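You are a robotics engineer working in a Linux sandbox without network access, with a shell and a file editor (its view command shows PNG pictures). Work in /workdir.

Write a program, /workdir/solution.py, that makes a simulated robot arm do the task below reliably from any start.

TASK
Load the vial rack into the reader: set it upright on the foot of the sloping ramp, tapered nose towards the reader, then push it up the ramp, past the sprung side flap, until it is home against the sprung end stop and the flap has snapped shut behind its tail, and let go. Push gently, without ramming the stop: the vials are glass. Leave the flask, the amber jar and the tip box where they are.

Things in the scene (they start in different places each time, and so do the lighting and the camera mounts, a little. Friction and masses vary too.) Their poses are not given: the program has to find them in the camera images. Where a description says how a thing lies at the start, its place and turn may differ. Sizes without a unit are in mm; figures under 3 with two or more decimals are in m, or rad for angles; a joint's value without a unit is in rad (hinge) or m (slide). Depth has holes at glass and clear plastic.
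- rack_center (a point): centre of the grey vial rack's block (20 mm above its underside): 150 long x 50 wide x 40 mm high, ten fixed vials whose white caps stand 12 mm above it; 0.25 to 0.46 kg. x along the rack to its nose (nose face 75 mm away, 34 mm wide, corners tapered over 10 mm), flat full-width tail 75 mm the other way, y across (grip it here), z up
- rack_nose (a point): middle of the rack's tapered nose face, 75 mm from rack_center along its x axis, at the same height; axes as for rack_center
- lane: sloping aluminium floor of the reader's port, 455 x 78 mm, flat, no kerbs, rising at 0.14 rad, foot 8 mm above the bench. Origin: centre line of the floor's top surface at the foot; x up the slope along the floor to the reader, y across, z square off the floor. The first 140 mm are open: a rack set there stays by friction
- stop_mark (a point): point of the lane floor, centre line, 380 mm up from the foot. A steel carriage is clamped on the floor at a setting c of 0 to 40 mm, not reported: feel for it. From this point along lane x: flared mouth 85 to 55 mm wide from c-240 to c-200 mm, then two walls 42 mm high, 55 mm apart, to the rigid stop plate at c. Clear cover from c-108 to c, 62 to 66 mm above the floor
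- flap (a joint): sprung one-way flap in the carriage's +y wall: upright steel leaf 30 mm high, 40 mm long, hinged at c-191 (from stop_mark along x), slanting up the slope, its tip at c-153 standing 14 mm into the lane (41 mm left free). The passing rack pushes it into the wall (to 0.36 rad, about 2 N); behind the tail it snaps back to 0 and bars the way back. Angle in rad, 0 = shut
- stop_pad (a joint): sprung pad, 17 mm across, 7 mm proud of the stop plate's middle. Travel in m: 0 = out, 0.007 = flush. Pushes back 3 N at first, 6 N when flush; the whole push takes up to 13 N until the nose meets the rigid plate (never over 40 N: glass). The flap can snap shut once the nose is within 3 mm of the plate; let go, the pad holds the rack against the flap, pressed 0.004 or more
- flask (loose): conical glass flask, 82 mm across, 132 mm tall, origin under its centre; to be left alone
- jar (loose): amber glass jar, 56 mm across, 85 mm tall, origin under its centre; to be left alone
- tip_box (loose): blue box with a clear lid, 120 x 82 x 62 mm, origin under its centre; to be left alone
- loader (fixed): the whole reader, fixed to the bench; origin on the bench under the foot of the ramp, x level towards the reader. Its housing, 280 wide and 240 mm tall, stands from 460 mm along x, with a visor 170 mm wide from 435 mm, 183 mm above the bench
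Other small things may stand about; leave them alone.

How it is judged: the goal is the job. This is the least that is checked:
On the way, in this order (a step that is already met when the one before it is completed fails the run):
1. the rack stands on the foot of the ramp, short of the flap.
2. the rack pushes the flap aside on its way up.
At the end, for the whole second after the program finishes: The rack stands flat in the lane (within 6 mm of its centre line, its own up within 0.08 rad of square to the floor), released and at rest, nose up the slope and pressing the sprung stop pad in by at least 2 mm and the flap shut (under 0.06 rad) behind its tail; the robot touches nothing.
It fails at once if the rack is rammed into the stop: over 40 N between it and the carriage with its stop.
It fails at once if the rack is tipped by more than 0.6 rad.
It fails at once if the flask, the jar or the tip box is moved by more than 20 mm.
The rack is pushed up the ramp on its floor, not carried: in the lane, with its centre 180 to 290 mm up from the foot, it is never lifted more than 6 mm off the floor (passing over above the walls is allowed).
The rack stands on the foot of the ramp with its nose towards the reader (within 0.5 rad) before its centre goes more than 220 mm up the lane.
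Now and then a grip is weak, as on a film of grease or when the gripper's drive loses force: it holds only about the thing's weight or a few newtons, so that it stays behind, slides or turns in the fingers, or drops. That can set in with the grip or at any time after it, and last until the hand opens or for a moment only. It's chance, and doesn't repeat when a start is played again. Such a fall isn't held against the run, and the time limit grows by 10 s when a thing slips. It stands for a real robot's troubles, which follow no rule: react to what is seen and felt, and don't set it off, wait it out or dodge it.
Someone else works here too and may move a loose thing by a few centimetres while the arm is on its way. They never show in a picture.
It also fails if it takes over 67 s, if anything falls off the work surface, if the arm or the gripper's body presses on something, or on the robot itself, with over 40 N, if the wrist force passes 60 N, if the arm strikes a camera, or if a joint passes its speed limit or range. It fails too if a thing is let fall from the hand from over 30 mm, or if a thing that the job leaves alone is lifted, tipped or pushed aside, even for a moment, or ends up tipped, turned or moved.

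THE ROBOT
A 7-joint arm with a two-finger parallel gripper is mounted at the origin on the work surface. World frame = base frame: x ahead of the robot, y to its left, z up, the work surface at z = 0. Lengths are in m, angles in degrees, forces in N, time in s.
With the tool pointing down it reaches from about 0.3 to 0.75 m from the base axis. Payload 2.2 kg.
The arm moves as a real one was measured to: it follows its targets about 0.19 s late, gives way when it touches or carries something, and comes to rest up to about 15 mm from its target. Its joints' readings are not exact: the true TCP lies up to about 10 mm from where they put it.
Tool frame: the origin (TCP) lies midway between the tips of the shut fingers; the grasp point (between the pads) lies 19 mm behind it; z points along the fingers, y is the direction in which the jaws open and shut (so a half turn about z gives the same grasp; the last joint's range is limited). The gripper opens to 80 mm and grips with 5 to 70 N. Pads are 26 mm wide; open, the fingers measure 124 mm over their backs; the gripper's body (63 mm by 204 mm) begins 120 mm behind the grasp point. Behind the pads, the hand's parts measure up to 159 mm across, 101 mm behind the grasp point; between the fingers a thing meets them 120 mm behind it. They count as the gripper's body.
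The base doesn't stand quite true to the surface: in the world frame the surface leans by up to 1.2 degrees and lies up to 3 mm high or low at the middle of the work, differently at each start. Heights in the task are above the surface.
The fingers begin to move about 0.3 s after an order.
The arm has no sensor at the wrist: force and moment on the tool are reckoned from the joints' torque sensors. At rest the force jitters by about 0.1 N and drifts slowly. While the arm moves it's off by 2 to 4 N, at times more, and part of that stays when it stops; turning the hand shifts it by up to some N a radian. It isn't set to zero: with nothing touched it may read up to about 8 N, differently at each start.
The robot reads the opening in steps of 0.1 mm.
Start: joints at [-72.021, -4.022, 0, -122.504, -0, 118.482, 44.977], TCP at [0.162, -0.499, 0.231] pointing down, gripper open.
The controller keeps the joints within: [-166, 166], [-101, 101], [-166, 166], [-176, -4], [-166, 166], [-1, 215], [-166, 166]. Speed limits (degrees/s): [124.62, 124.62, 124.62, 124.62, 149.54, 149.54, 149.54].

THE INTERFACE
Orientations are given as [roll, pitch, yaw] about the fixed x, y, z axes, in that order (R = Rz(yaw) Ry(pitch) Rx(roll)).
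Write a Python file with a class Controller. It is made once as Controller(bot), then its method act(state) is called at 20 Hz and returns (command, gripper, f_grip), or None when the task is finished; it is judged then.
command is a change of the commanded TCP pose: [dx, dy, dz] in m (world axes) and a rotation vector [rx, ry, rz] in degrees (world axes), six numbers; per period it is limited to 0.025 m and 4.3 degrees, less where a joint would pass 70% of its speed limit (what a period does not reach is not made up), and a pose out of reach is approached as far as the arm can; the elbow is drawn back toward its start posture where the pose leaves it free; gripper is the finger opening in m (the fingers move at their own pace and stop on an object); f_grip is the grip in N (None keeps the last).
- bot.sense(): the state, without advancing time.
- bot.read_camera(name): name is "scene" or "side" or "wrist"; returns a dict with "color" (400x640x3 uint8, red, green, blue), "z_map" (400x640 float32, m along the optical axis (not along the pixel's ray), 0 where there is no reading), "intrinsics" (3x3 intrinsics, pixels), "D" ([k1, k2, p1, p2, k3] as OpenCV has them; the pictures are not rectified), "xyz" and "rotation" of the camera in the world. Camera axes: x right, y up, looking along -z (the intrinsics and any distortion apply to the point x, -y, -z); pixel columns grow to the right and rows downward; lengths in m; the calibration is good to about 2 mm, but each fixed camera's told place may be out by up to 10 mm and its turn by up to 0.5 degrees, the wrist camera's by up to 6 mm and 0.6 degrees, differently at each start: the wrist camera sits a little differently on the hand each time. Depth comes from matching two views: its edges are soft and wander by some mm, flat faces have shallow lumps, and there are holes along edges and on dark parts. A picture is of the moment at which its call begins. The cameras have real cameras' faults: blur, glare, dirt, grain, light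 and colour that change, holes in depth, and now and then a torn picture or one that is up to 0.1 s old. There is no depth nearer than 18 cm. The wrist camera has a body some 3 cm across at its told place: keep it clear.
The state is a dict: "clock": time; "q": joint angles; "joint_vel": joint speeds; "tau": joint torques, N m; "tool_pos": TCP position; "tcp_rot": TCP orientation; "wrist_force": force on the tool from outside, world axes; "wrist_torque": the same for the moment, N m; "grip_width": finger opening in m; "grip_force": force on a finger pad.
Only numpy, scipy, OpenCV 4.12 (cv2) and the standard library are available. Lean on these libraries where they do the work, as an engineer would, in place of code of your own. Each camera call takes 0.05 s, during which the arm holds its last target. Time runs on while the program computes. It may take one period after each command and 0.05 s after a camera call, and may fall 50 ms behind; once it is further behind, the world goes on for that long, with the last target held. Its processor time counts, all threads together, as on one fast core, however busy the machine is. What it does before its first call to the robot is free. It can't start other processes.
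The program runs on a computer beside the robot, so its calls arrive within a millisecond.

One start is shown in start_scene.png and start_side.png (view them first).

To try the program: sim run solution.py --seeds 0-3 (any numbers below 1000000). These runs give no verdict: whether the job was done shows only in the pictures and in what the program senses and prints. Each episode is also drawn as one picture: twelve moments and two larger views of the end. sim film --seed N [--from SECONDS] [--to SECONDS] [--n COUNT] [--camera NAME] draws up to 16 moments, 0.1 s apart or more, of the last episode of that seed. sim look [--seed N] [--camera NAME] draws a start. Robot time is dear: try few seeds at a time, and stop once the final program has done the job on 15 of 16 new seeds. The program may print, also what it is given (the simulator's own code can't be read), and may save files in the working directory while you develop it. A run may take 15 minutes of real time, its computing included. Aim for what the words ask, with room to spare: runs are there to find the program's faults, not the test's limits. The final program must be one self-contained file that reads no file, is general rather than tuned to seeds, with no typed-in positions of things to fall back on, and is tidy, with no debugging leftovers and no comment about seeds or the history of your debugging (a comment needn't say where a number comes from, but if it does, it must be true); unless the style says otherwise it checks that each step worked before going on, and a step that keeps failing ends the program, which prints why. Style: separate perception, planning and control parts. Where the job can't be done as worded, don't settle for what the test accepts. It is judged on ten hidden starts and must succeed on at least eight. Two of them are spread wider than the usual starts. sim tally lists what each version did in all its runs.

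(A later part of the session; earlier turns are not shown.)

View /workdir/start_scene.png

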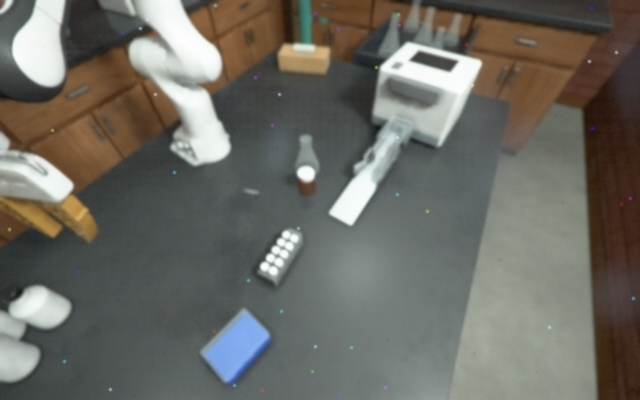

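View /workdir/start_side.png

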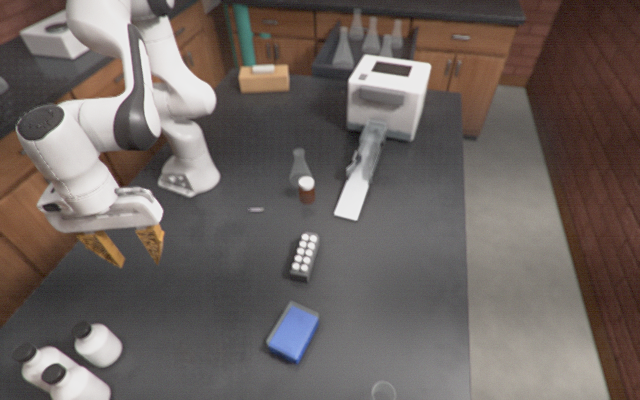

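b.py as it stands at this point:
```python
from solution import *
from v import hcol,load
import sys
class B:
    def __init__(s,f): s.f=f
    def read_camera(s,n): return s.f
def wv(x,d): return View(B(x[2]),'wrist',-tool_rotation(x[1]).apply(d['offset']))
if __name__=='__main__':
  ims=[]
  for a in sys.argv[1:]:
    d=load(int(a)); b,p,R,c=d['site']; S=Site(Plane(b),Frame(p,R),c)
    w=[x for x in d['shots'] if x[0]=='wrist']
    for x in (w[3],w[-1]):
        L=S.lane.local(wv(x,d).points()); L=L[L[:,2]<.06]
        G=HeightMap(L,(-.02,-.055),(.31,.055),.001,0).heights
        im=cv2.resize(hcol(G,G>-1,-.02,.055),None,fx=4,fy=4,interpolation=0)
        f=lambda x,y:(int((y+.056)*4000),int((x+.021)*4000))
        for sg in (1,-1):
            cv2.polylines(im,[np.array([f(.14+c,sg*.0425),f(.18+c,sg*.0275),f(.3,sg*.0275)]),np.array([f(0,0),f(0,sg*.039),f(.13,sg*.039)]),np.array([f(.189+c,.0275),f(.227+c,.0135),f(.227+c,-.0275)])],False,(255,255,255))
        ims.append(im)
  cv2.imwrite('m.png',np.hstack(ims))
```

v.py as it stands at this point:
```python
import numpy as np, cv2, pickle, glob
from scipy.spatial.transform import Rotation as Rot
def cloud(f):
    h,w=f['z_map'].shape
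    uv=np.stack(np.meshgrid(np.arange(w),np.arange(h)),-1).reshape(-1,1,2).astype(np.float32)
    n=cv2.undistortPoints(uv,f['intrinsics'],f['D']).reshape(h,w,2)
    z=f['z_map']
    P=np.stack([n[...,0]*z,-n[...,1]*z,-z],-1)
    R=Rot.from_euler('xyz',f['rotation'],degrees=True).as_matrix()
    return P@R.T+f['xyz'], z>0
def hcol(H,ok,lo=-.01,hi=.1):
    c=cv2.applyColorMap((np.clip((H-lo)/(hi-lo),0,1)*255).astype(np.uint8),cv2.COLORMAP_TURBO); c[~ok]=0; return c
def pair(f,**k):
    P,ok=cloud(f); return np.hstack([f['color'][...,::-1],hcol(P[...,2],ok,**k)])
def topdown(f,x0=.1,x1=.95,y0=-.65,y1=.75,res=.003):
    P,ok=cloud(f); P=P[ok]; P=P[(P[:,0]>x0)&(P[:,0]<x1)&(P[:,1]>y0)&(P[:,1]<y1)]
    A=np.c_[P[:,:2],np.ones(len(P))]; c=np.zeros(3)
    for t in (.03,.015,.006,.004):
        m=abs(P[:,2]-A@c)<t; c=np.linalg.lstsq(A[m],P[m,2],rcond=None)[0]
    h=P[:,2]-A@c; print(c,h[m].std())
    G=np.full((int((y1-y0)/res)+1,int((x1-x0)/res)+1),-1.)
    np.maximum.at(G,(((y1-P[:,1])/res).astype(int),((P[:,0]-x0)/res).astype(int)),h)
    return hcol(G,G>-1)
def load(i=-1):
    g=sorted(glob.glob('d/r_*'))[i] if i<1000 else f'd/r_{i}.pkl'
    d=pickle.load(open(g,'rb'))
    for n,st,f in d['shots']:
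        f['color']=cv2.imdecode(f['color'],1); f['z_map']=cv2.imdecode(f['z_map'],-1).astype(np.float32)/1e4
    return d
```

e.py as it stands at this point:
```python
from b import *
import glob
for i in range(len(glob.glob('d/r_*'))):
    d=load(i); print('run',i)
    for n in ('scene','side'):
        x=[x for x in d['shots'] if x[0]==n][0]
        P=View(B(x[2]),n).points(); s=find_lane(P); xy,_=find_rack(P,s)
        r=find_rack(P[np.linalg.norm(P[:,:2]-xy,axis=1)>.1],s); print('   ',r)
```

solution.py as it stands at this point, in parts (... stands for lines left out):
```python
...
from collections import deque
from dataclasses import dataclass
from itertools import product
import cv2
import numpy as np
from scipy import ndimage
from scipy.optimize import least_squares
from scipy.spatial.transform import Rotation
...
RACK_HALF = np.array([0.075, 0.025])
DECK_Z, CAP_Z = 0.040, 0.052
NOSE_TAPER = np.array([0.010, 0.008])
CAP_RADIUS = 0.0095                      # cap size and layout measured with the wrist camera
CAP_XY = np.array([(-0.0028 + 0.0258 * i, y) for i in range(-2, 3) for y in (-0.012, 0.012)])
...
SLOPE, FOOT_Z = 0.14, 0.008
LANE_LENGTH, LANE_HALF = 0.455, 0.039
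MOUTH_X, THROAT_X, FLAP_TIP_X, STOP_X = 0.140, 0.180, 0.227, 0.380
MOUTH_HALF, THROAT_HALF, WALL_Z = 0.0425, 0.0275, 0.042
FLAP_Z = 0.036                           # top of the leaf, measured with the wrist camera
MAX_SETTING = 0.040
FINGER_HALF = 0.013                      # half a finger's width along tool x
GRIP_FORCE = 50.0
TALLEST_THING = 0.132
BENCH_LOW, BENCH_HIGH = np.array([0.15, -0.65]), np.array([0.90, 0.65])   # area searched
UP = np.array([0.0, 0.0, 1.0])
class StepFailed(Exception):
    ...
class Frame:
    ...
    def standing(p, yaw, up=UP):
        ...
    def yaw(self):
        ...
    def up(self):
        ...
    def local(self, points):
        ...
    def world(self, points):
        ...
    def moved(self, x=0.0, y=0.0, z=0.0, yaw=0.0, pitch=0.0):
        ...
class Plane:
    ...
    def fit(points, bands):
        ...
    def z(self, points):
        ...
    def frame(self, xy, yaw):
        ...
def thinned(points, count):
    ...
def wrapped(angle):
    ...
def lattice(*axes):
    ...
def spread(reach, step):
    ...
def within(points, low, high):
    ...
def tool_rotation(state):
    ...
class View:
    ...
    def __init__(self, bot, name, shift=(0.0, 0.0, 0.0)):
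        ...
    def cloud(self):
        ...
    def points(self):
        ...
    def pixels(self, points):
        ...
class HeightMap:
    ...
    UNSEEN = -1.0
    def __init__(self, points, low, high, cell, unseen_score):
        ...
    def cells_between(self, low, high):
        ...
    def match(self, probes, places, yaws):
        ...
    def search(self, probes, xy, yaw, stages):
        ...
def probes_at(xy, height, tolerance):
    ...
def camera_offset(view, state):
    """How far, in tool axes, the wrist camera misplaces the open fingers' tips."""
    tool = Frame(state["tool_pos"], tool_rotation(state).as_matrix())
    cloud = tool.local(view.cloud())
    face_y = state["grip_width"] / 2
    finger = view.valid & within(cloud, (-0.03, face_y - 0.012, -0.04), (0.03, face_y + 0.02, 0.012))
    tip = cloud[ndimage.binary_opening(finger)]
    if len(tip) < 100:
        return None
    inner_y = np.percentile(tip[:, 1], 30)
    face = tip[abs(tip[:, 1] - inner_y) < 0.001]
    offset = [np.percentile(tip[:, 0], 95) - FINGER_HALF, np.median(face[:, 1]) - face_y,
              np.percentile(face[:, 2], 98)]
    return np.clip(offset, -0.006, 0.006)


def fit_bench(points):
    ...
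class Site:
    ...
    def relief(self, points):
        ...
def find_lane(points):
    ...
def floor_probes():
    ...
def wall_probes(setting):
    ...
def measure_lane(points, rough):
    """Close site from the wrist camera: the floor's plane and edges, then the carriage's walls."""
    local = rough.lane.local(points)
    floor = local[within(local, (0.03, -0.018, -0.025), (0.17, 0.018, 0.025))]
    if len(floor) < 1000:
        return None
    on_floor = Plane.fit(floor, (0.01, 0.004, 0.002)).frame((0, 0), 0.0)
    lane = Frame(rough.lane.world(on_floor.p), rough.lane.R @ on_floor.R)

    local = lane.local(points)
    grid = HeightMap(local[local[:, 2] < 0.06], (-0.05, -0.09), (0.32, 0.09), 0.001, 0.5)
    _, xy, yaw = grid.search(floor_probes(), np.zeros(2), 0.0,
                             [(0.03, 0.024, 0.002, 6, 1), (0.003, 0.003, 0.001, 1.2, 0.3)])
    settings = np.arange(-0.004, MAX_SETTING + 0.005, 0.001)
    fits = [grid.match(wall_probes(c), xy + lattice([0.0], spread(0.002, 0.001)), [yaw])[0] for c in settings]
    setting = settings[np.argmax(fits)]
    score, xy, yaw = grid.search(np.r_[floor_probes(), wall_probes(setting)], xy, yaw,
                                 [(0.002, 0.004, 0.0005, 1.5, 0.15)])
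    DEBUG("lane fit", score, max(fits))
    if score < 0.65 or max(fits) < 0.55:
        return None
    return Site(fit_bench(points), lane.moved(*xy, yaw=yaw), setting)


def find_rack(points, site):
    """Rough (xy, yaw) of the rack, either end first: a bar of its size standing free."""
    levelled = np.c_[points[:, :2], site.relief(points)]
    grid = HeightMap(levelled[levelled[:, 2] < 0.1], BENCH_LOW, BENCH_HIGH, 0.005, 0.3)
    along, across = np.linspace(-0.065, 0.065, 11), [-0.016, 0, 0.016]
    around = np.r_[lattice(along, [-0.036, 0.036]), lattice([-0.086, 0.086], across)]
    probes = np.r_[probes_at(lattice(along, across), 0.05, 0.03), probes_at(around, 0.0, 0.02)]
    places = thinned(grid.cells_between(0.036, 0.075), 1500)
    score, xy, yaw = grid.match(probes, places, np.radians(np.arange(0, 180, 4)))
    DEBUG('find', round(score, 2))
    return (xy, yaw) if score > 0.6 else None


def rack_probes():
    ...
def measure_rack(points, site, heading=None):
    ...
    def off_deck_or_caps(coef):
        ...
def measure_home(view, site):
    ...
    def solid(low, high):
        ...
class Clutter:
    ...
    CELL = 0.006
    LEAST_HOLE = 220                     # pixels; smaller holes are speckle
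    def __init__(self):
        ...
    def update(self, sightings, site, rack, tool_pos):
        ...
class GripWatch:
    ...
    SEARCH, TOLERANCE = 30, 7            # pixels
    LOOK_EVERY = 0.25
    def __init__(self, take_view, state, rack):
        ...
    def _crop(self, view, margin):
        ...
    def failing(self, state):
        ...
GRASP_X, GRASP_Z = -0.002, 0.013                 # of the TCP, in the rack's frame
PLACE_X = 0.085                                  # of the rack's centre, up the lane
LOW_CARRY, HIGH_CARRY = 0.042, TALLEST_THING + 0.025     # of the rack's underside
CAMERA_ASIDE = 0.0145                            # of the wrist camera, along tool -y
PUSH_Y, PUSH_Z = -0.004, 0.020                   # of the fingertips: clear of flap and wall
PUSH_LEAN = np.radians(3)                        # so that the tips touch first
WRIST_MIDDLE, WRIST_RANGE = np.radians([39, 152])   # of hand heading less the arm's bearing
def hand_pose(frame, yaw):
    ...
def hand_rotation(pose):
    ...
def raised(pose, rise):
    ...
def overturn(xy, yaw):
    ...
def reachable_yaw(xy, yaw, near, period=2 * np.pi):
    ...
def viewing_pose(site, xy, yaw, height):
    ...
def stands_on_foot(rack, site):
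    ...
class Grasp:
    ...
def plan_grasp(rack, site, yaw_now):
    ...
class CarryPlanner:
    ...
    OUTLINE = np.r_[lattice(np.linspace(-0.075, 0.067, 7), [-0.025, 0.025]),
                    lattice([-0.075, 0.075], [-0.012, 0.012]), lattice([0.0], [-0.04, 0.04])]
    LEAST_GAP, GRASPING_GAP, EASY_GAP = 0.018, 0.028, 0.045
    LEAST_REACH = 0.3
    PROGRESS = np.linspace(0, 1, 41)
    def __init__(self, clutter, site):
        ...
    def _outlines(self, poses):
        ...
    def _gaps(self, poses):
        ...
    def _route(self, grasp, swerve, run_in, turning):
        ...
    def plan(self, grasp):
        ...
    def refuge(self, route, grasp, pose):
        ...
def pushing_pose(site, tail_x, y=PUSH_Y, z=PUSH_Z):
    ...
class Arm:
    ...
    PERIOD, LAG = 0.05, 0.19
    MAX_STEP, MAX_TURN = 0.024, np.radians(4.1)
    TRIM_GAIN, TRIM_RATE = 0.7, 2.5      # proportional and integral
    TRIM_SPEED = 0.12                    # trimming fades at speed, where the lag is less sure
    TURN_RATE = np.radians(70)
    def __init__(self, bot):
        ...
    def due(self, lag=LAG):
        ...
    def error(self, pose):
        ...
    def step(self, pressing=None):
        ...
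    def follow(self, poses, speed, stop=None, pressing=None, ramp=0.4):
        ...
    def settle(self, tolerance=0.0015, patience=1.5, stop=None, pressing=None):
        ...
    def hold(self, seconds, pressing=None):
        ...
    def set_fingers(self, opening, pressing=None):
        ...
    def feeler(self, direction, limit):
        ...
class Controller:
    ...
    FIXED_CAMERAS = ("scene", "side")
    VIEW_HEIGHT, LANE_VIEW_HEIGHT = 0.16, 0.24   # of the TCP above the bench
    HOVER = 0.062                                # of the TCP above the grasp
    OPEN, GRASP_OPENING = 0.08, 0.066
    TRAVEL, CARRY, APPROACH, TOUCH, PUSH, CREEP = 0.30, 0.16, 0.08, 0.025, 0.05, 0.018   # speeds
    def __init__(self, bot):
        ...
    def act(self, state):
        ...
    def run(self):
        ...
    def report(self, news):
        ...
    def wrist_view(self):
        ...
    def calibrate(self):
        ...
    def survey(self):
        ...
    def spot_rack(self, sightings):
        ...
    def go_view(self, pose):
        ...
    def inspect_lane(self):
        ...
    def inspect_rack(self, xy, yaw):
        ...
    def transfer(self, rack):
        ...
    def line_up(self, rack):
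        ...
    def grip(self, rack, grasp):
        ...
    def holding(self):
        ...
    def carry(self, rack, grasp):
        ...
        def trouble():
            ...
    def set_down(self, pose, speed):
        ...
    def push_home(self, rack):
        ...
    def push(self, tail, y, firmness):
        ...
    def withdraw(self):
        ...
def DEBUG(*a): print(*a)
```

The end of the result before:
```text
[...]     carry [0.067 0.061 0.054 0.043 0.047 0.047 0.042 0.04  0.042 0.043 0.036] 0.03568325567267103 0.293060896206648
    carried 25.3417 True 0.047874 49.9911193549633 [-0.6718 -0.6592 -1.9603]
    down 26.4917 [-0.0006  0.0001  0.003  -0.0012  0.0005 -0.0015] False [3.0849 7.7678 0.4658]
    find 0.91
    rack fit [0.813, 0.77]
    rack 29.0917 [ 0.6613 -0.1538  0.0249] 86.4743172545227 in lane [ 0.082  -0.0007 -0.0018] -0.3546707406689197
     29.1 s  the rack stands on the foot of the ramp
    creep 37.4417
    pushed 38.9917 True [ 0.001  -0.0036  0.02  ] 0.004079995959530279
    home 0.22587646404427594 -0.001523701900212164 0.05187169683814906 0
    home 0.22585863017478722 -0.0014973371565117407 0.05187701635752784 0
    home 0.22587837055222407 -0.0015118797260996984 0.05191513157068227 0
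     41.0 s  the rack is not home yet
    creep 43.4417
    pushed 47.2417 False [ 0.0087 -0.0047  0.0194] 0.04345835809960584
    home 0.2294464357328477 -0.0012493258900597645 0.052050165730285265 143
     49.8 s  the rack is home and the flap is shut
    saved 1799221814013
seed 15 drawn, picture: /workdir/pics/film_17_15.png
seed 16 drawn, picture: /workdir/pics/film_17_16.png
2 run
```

```bash
cd /workdir; sed -i 's/return (xy, yaw) if score > 0.6 else None/return (xy, yaw) if score > 0.7 else None/' solution.py; python3 b.py 1799221814075; cp m.png m0.png; python3 -c "
from v import *
ims=[]
for i in range(12):
  d=load(i); w=[x for x in d['shots'] if x[0]=='wrist']; f=w[0][2]; z=f['z_map']
  im=np.vstack([f['color'][210:360,420:560,::-1],hcol(z,z>0,.175,.21)[210:360,420:560]]); im=cv2.resize(im,None,fx=2,fy=2,interpolation=0)
  cv2.putText(im,str((d['offset']*1000).round(1)),(2,20),0,.6,(0,0,255),2); ims.append(im)
cv2.imwrite('m1.png',np.vstack([np.hstack(ims[:6]),np.hstack(ims[6:])]))
d=load(1799221814075); w=[x for x in d['shots'] if x[0]=='wrist']
cv2.imwrite('m.png',np.vstack([pair(w[i][2]) for i in (0,3)]))"
```

View /workdir/m0.png

View /workdir/m.png

View /workdir/m1.png

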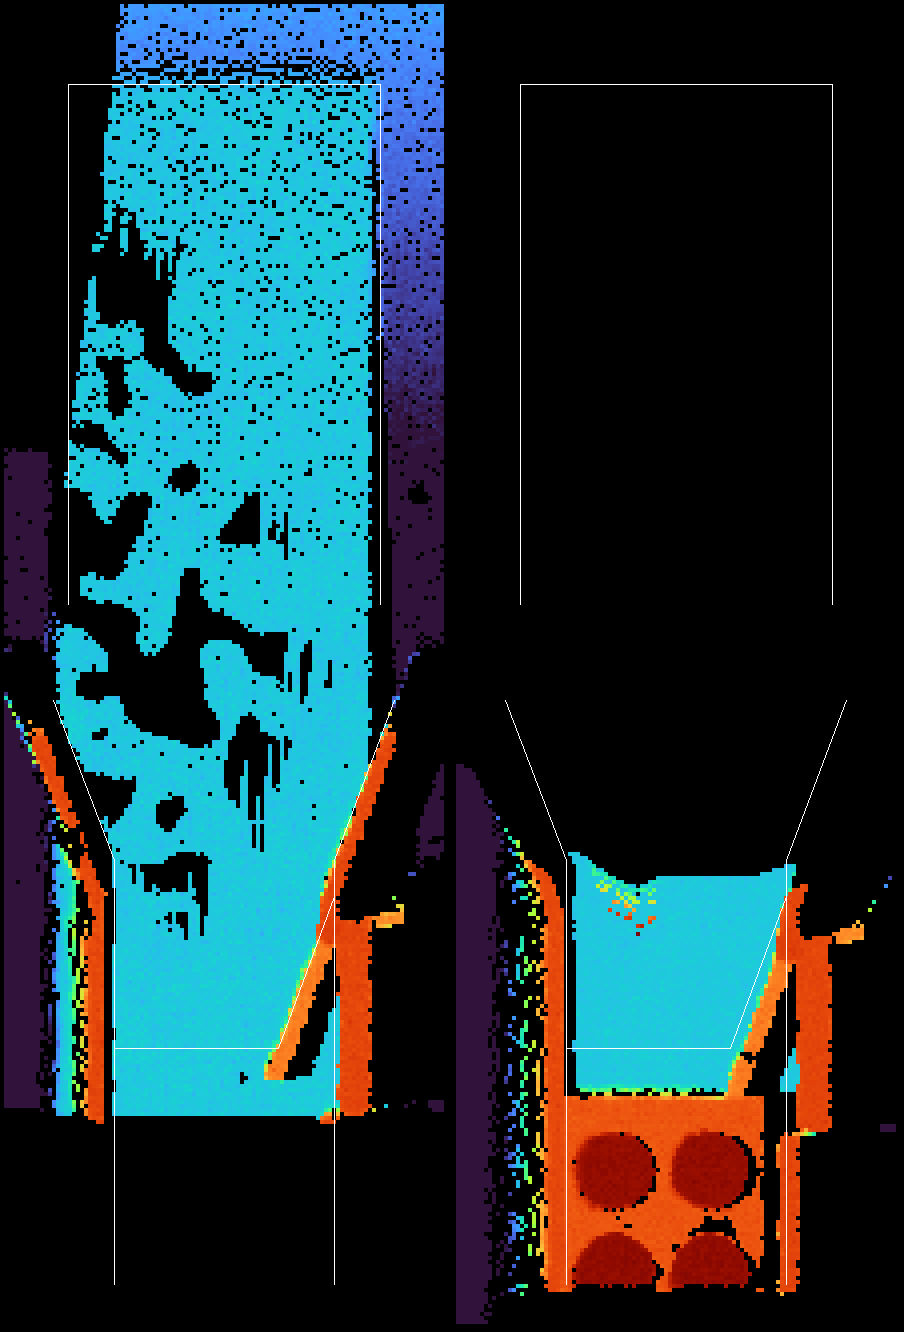

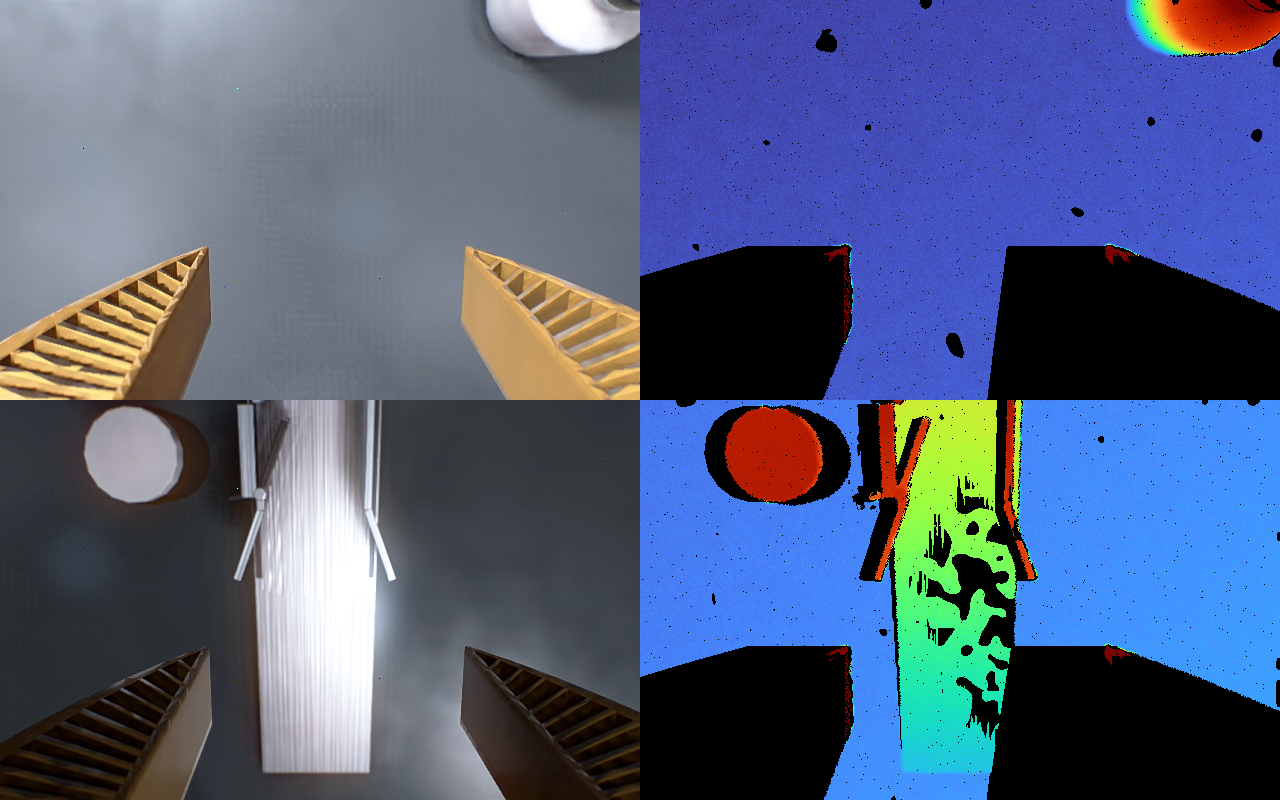

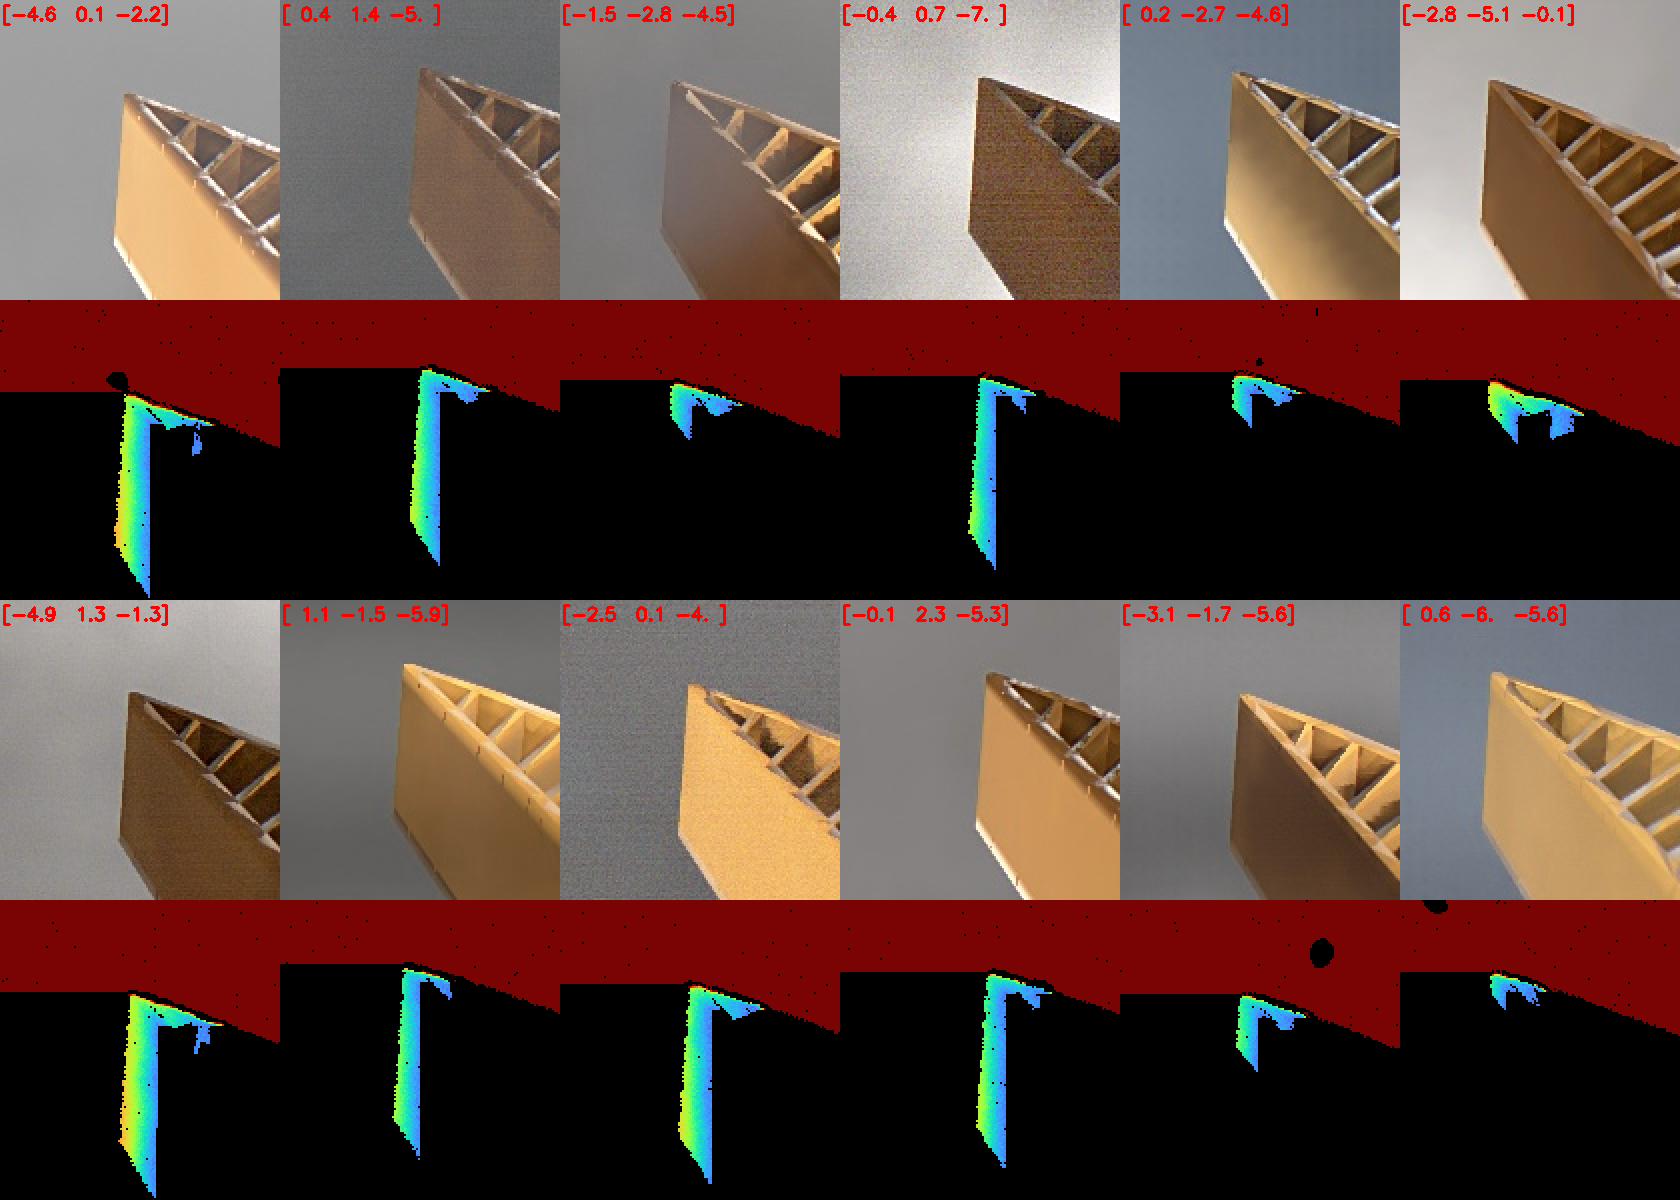

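```bash
cd /workdir; python3 - <<'E'
s=open('solution.py').read()
def rep(a,b):
    global s
    assert s.count(a)==1,(a,s.count(a)); s=s.replace(a,b)
a=s.index("    settings = np.arange(-0.004"); b=s.index("    return Site(fit_bench(points), lane.moved")
s=s[:a]+'''    setting = MAX_SETTING / 2
    for reach in (MAX_SETTING / 2 + 0.006, 0.004):
        settings = setting + spread(reach, 0.001)
        fits = [grid.search(wall_probes(c), xy, yaw, [(0.0, 0.006, 0.0005, 0, 1)])[0] for c in settings]
        setting = settings[np.argmax(fits)]
        score, xy, yaw = grid.search(np.r_[floor_probes(), np.tile(wall_probes(setting), (2, 1))], xy, yaw,
                                     [(0.003, 0.006, 0.001, 2.0, 0.4), (0.001, 0.001, 0.0005, 0.45, 0.15)])
    DEBUG("lane fit", score, max(fits))
    if score < 0.65 or max(fits) < 0.6:
        return None
'''+s[b:]
rep("if len(tip) < 100:","DEBUG('tip', len(tip))\n    if len(tip) < 30:")
rep("np.percentile(tip[:, 1], 30)","np.percentile(tip[:, 1], 15)")
open('solution.py','w').write(s)
E
cat > e.py <<'E'
from b import *
import glob,time
np.set_printoptions(precision=1,suppress=True,linewidth=170)
for i in range(len(glob.glob('d/r_*'))):
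    d=load(i); print('run',i); b,p,R,c=d['site']; S=Site(Plane(b),Frame(p,R),c)
    w=[x for x in d['shots'] if x[0]=='wrist']
    print(camera_offset(View(B(w[0][2]),'wrist'),w[0][1])*1000,d['offset']*1000)
    x=[x for x in d['shots'] if x[0]=='scene'][0]
    s=find_lane(View(B(x[2]),'scene').points()); t=time.time(); N=measure_lane(wv(w[3],d).points(),s)
    print('%.2f'%(time.time()-t),S.lane.local(N.lane.p)*1000,'%.2f'%np.degrees(N.lane.yaw-S.lane.yaw),round(c*1e3),round(N.setting*1e3)); measure_home(wv(w[-1],d),N)
E
python3 e.py | tr '\n' ' ' | sed 's/run/\n/g;s/\(\.[0-9][0-9][0-9][0-9]\)[0-9]*/\1/g'
```

```text

 0 tip 1502 [-4.6  0.1 -2.3] [-4.6  0.1 -2.2] lane fit 0.8090 0.8713 0.20 [-0.3 -0.   0.1] -0.09 25 26 home 0.2299 -0.0001 0.0518 132 
 1 tip 1247 [ 0.4  1.4 -4.8] [ 0.4  1.4 -5. ] lane fit 0.8336 0.8847 0.18 [0. 0. 0.] 0.10 27 28 home 0.2299 -0.0011 0.0512 111 
 2 tip 384 [-1.5 -2.9 -4.3] [-1.5 -2.8 -4.5] lane fit 0.8144 0.8624 0.20 [ 0. -0.  0.] 0.05 33 34 home 0.2290 -0.0015 0.0515 122 
 3 tip 1040 [-0.3  0.7 -6. ] [-0.4  0.7 -7. ] lane fit 0.8171 0.8702 0.22 [0. 0. 0.] 0.00 37 37 home 0.2317 0.0003 0.0522 192 
 4 tip 336 [ 0.4 -2.7 -4.6] [ 0.2 -2.7 -4.6] lane fit 0.7916 0.8268 0.19 [ 5.1 -3.   0.1] 1.05 11 8 home 0.2291 -0.0013 0.0514 127 
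 5 tip 597 [-2.8 -5.   0.2] [-2.8 -5.1 -0.1] lane fit 0.8210 0.8873 0.20 [-1. -0.  0.] -0.00 20 21 home 0.2294 -0.0022 0.0513 147 
 6 tip 1657 [-4.9  1.2 -1.3] [-4.9  1.3 -1.3] lane fit 0.8334 0.8936 0.19 [ 0.4 -0.5  0. ] 0.14 8 7 home 0.2300 -0.0005 0.0516 130 
 7 tip 978 [ 1.1 -1.5 -5.9] [ 1.1 -1.5 -5.9] lane fit 0.7892 0.8725 0.21 [ 0. -1.  0.] 0.35 19 18 home 0.2299 -0.0021 0.0522 111 
 8 tip 1384 [-2.5  0.1 -4. ] [-2.5  0.1 -4. ] lane fit 0.8234 0.8901 0.19 [0. 0. 0.] -0.15 24 25 home 0.2292 -0.0014 0.0517 153 
 9 tip 1188 [-0.   2.2 -5.4] [-0.1  2.3 -5.3] lane fit 0.8192 0.8810 0.18 [ 2. -0.  0.] -0.05 3 1 home 0.2288 -0.0001 0.0516 117 
 10 tip 460 [-3.1 -1.7 -5.8] [-3.1 -1.7 -5.6] lane fit 0.8027 0.8835 0.18 [ 1. -1.  0.] 0.20 26 25 home 0.2294 -0.0012 0.0520 134 
 11 tip 192 [ 0.8 -6.  -5.5] [ 0.6 -6.  -5.6] lane fit 0.7790 0.8557 0.20 [-2.  -2.5  0. ] 0.05 14 23 home 0.2309 -0.0012 0.0518 84
```

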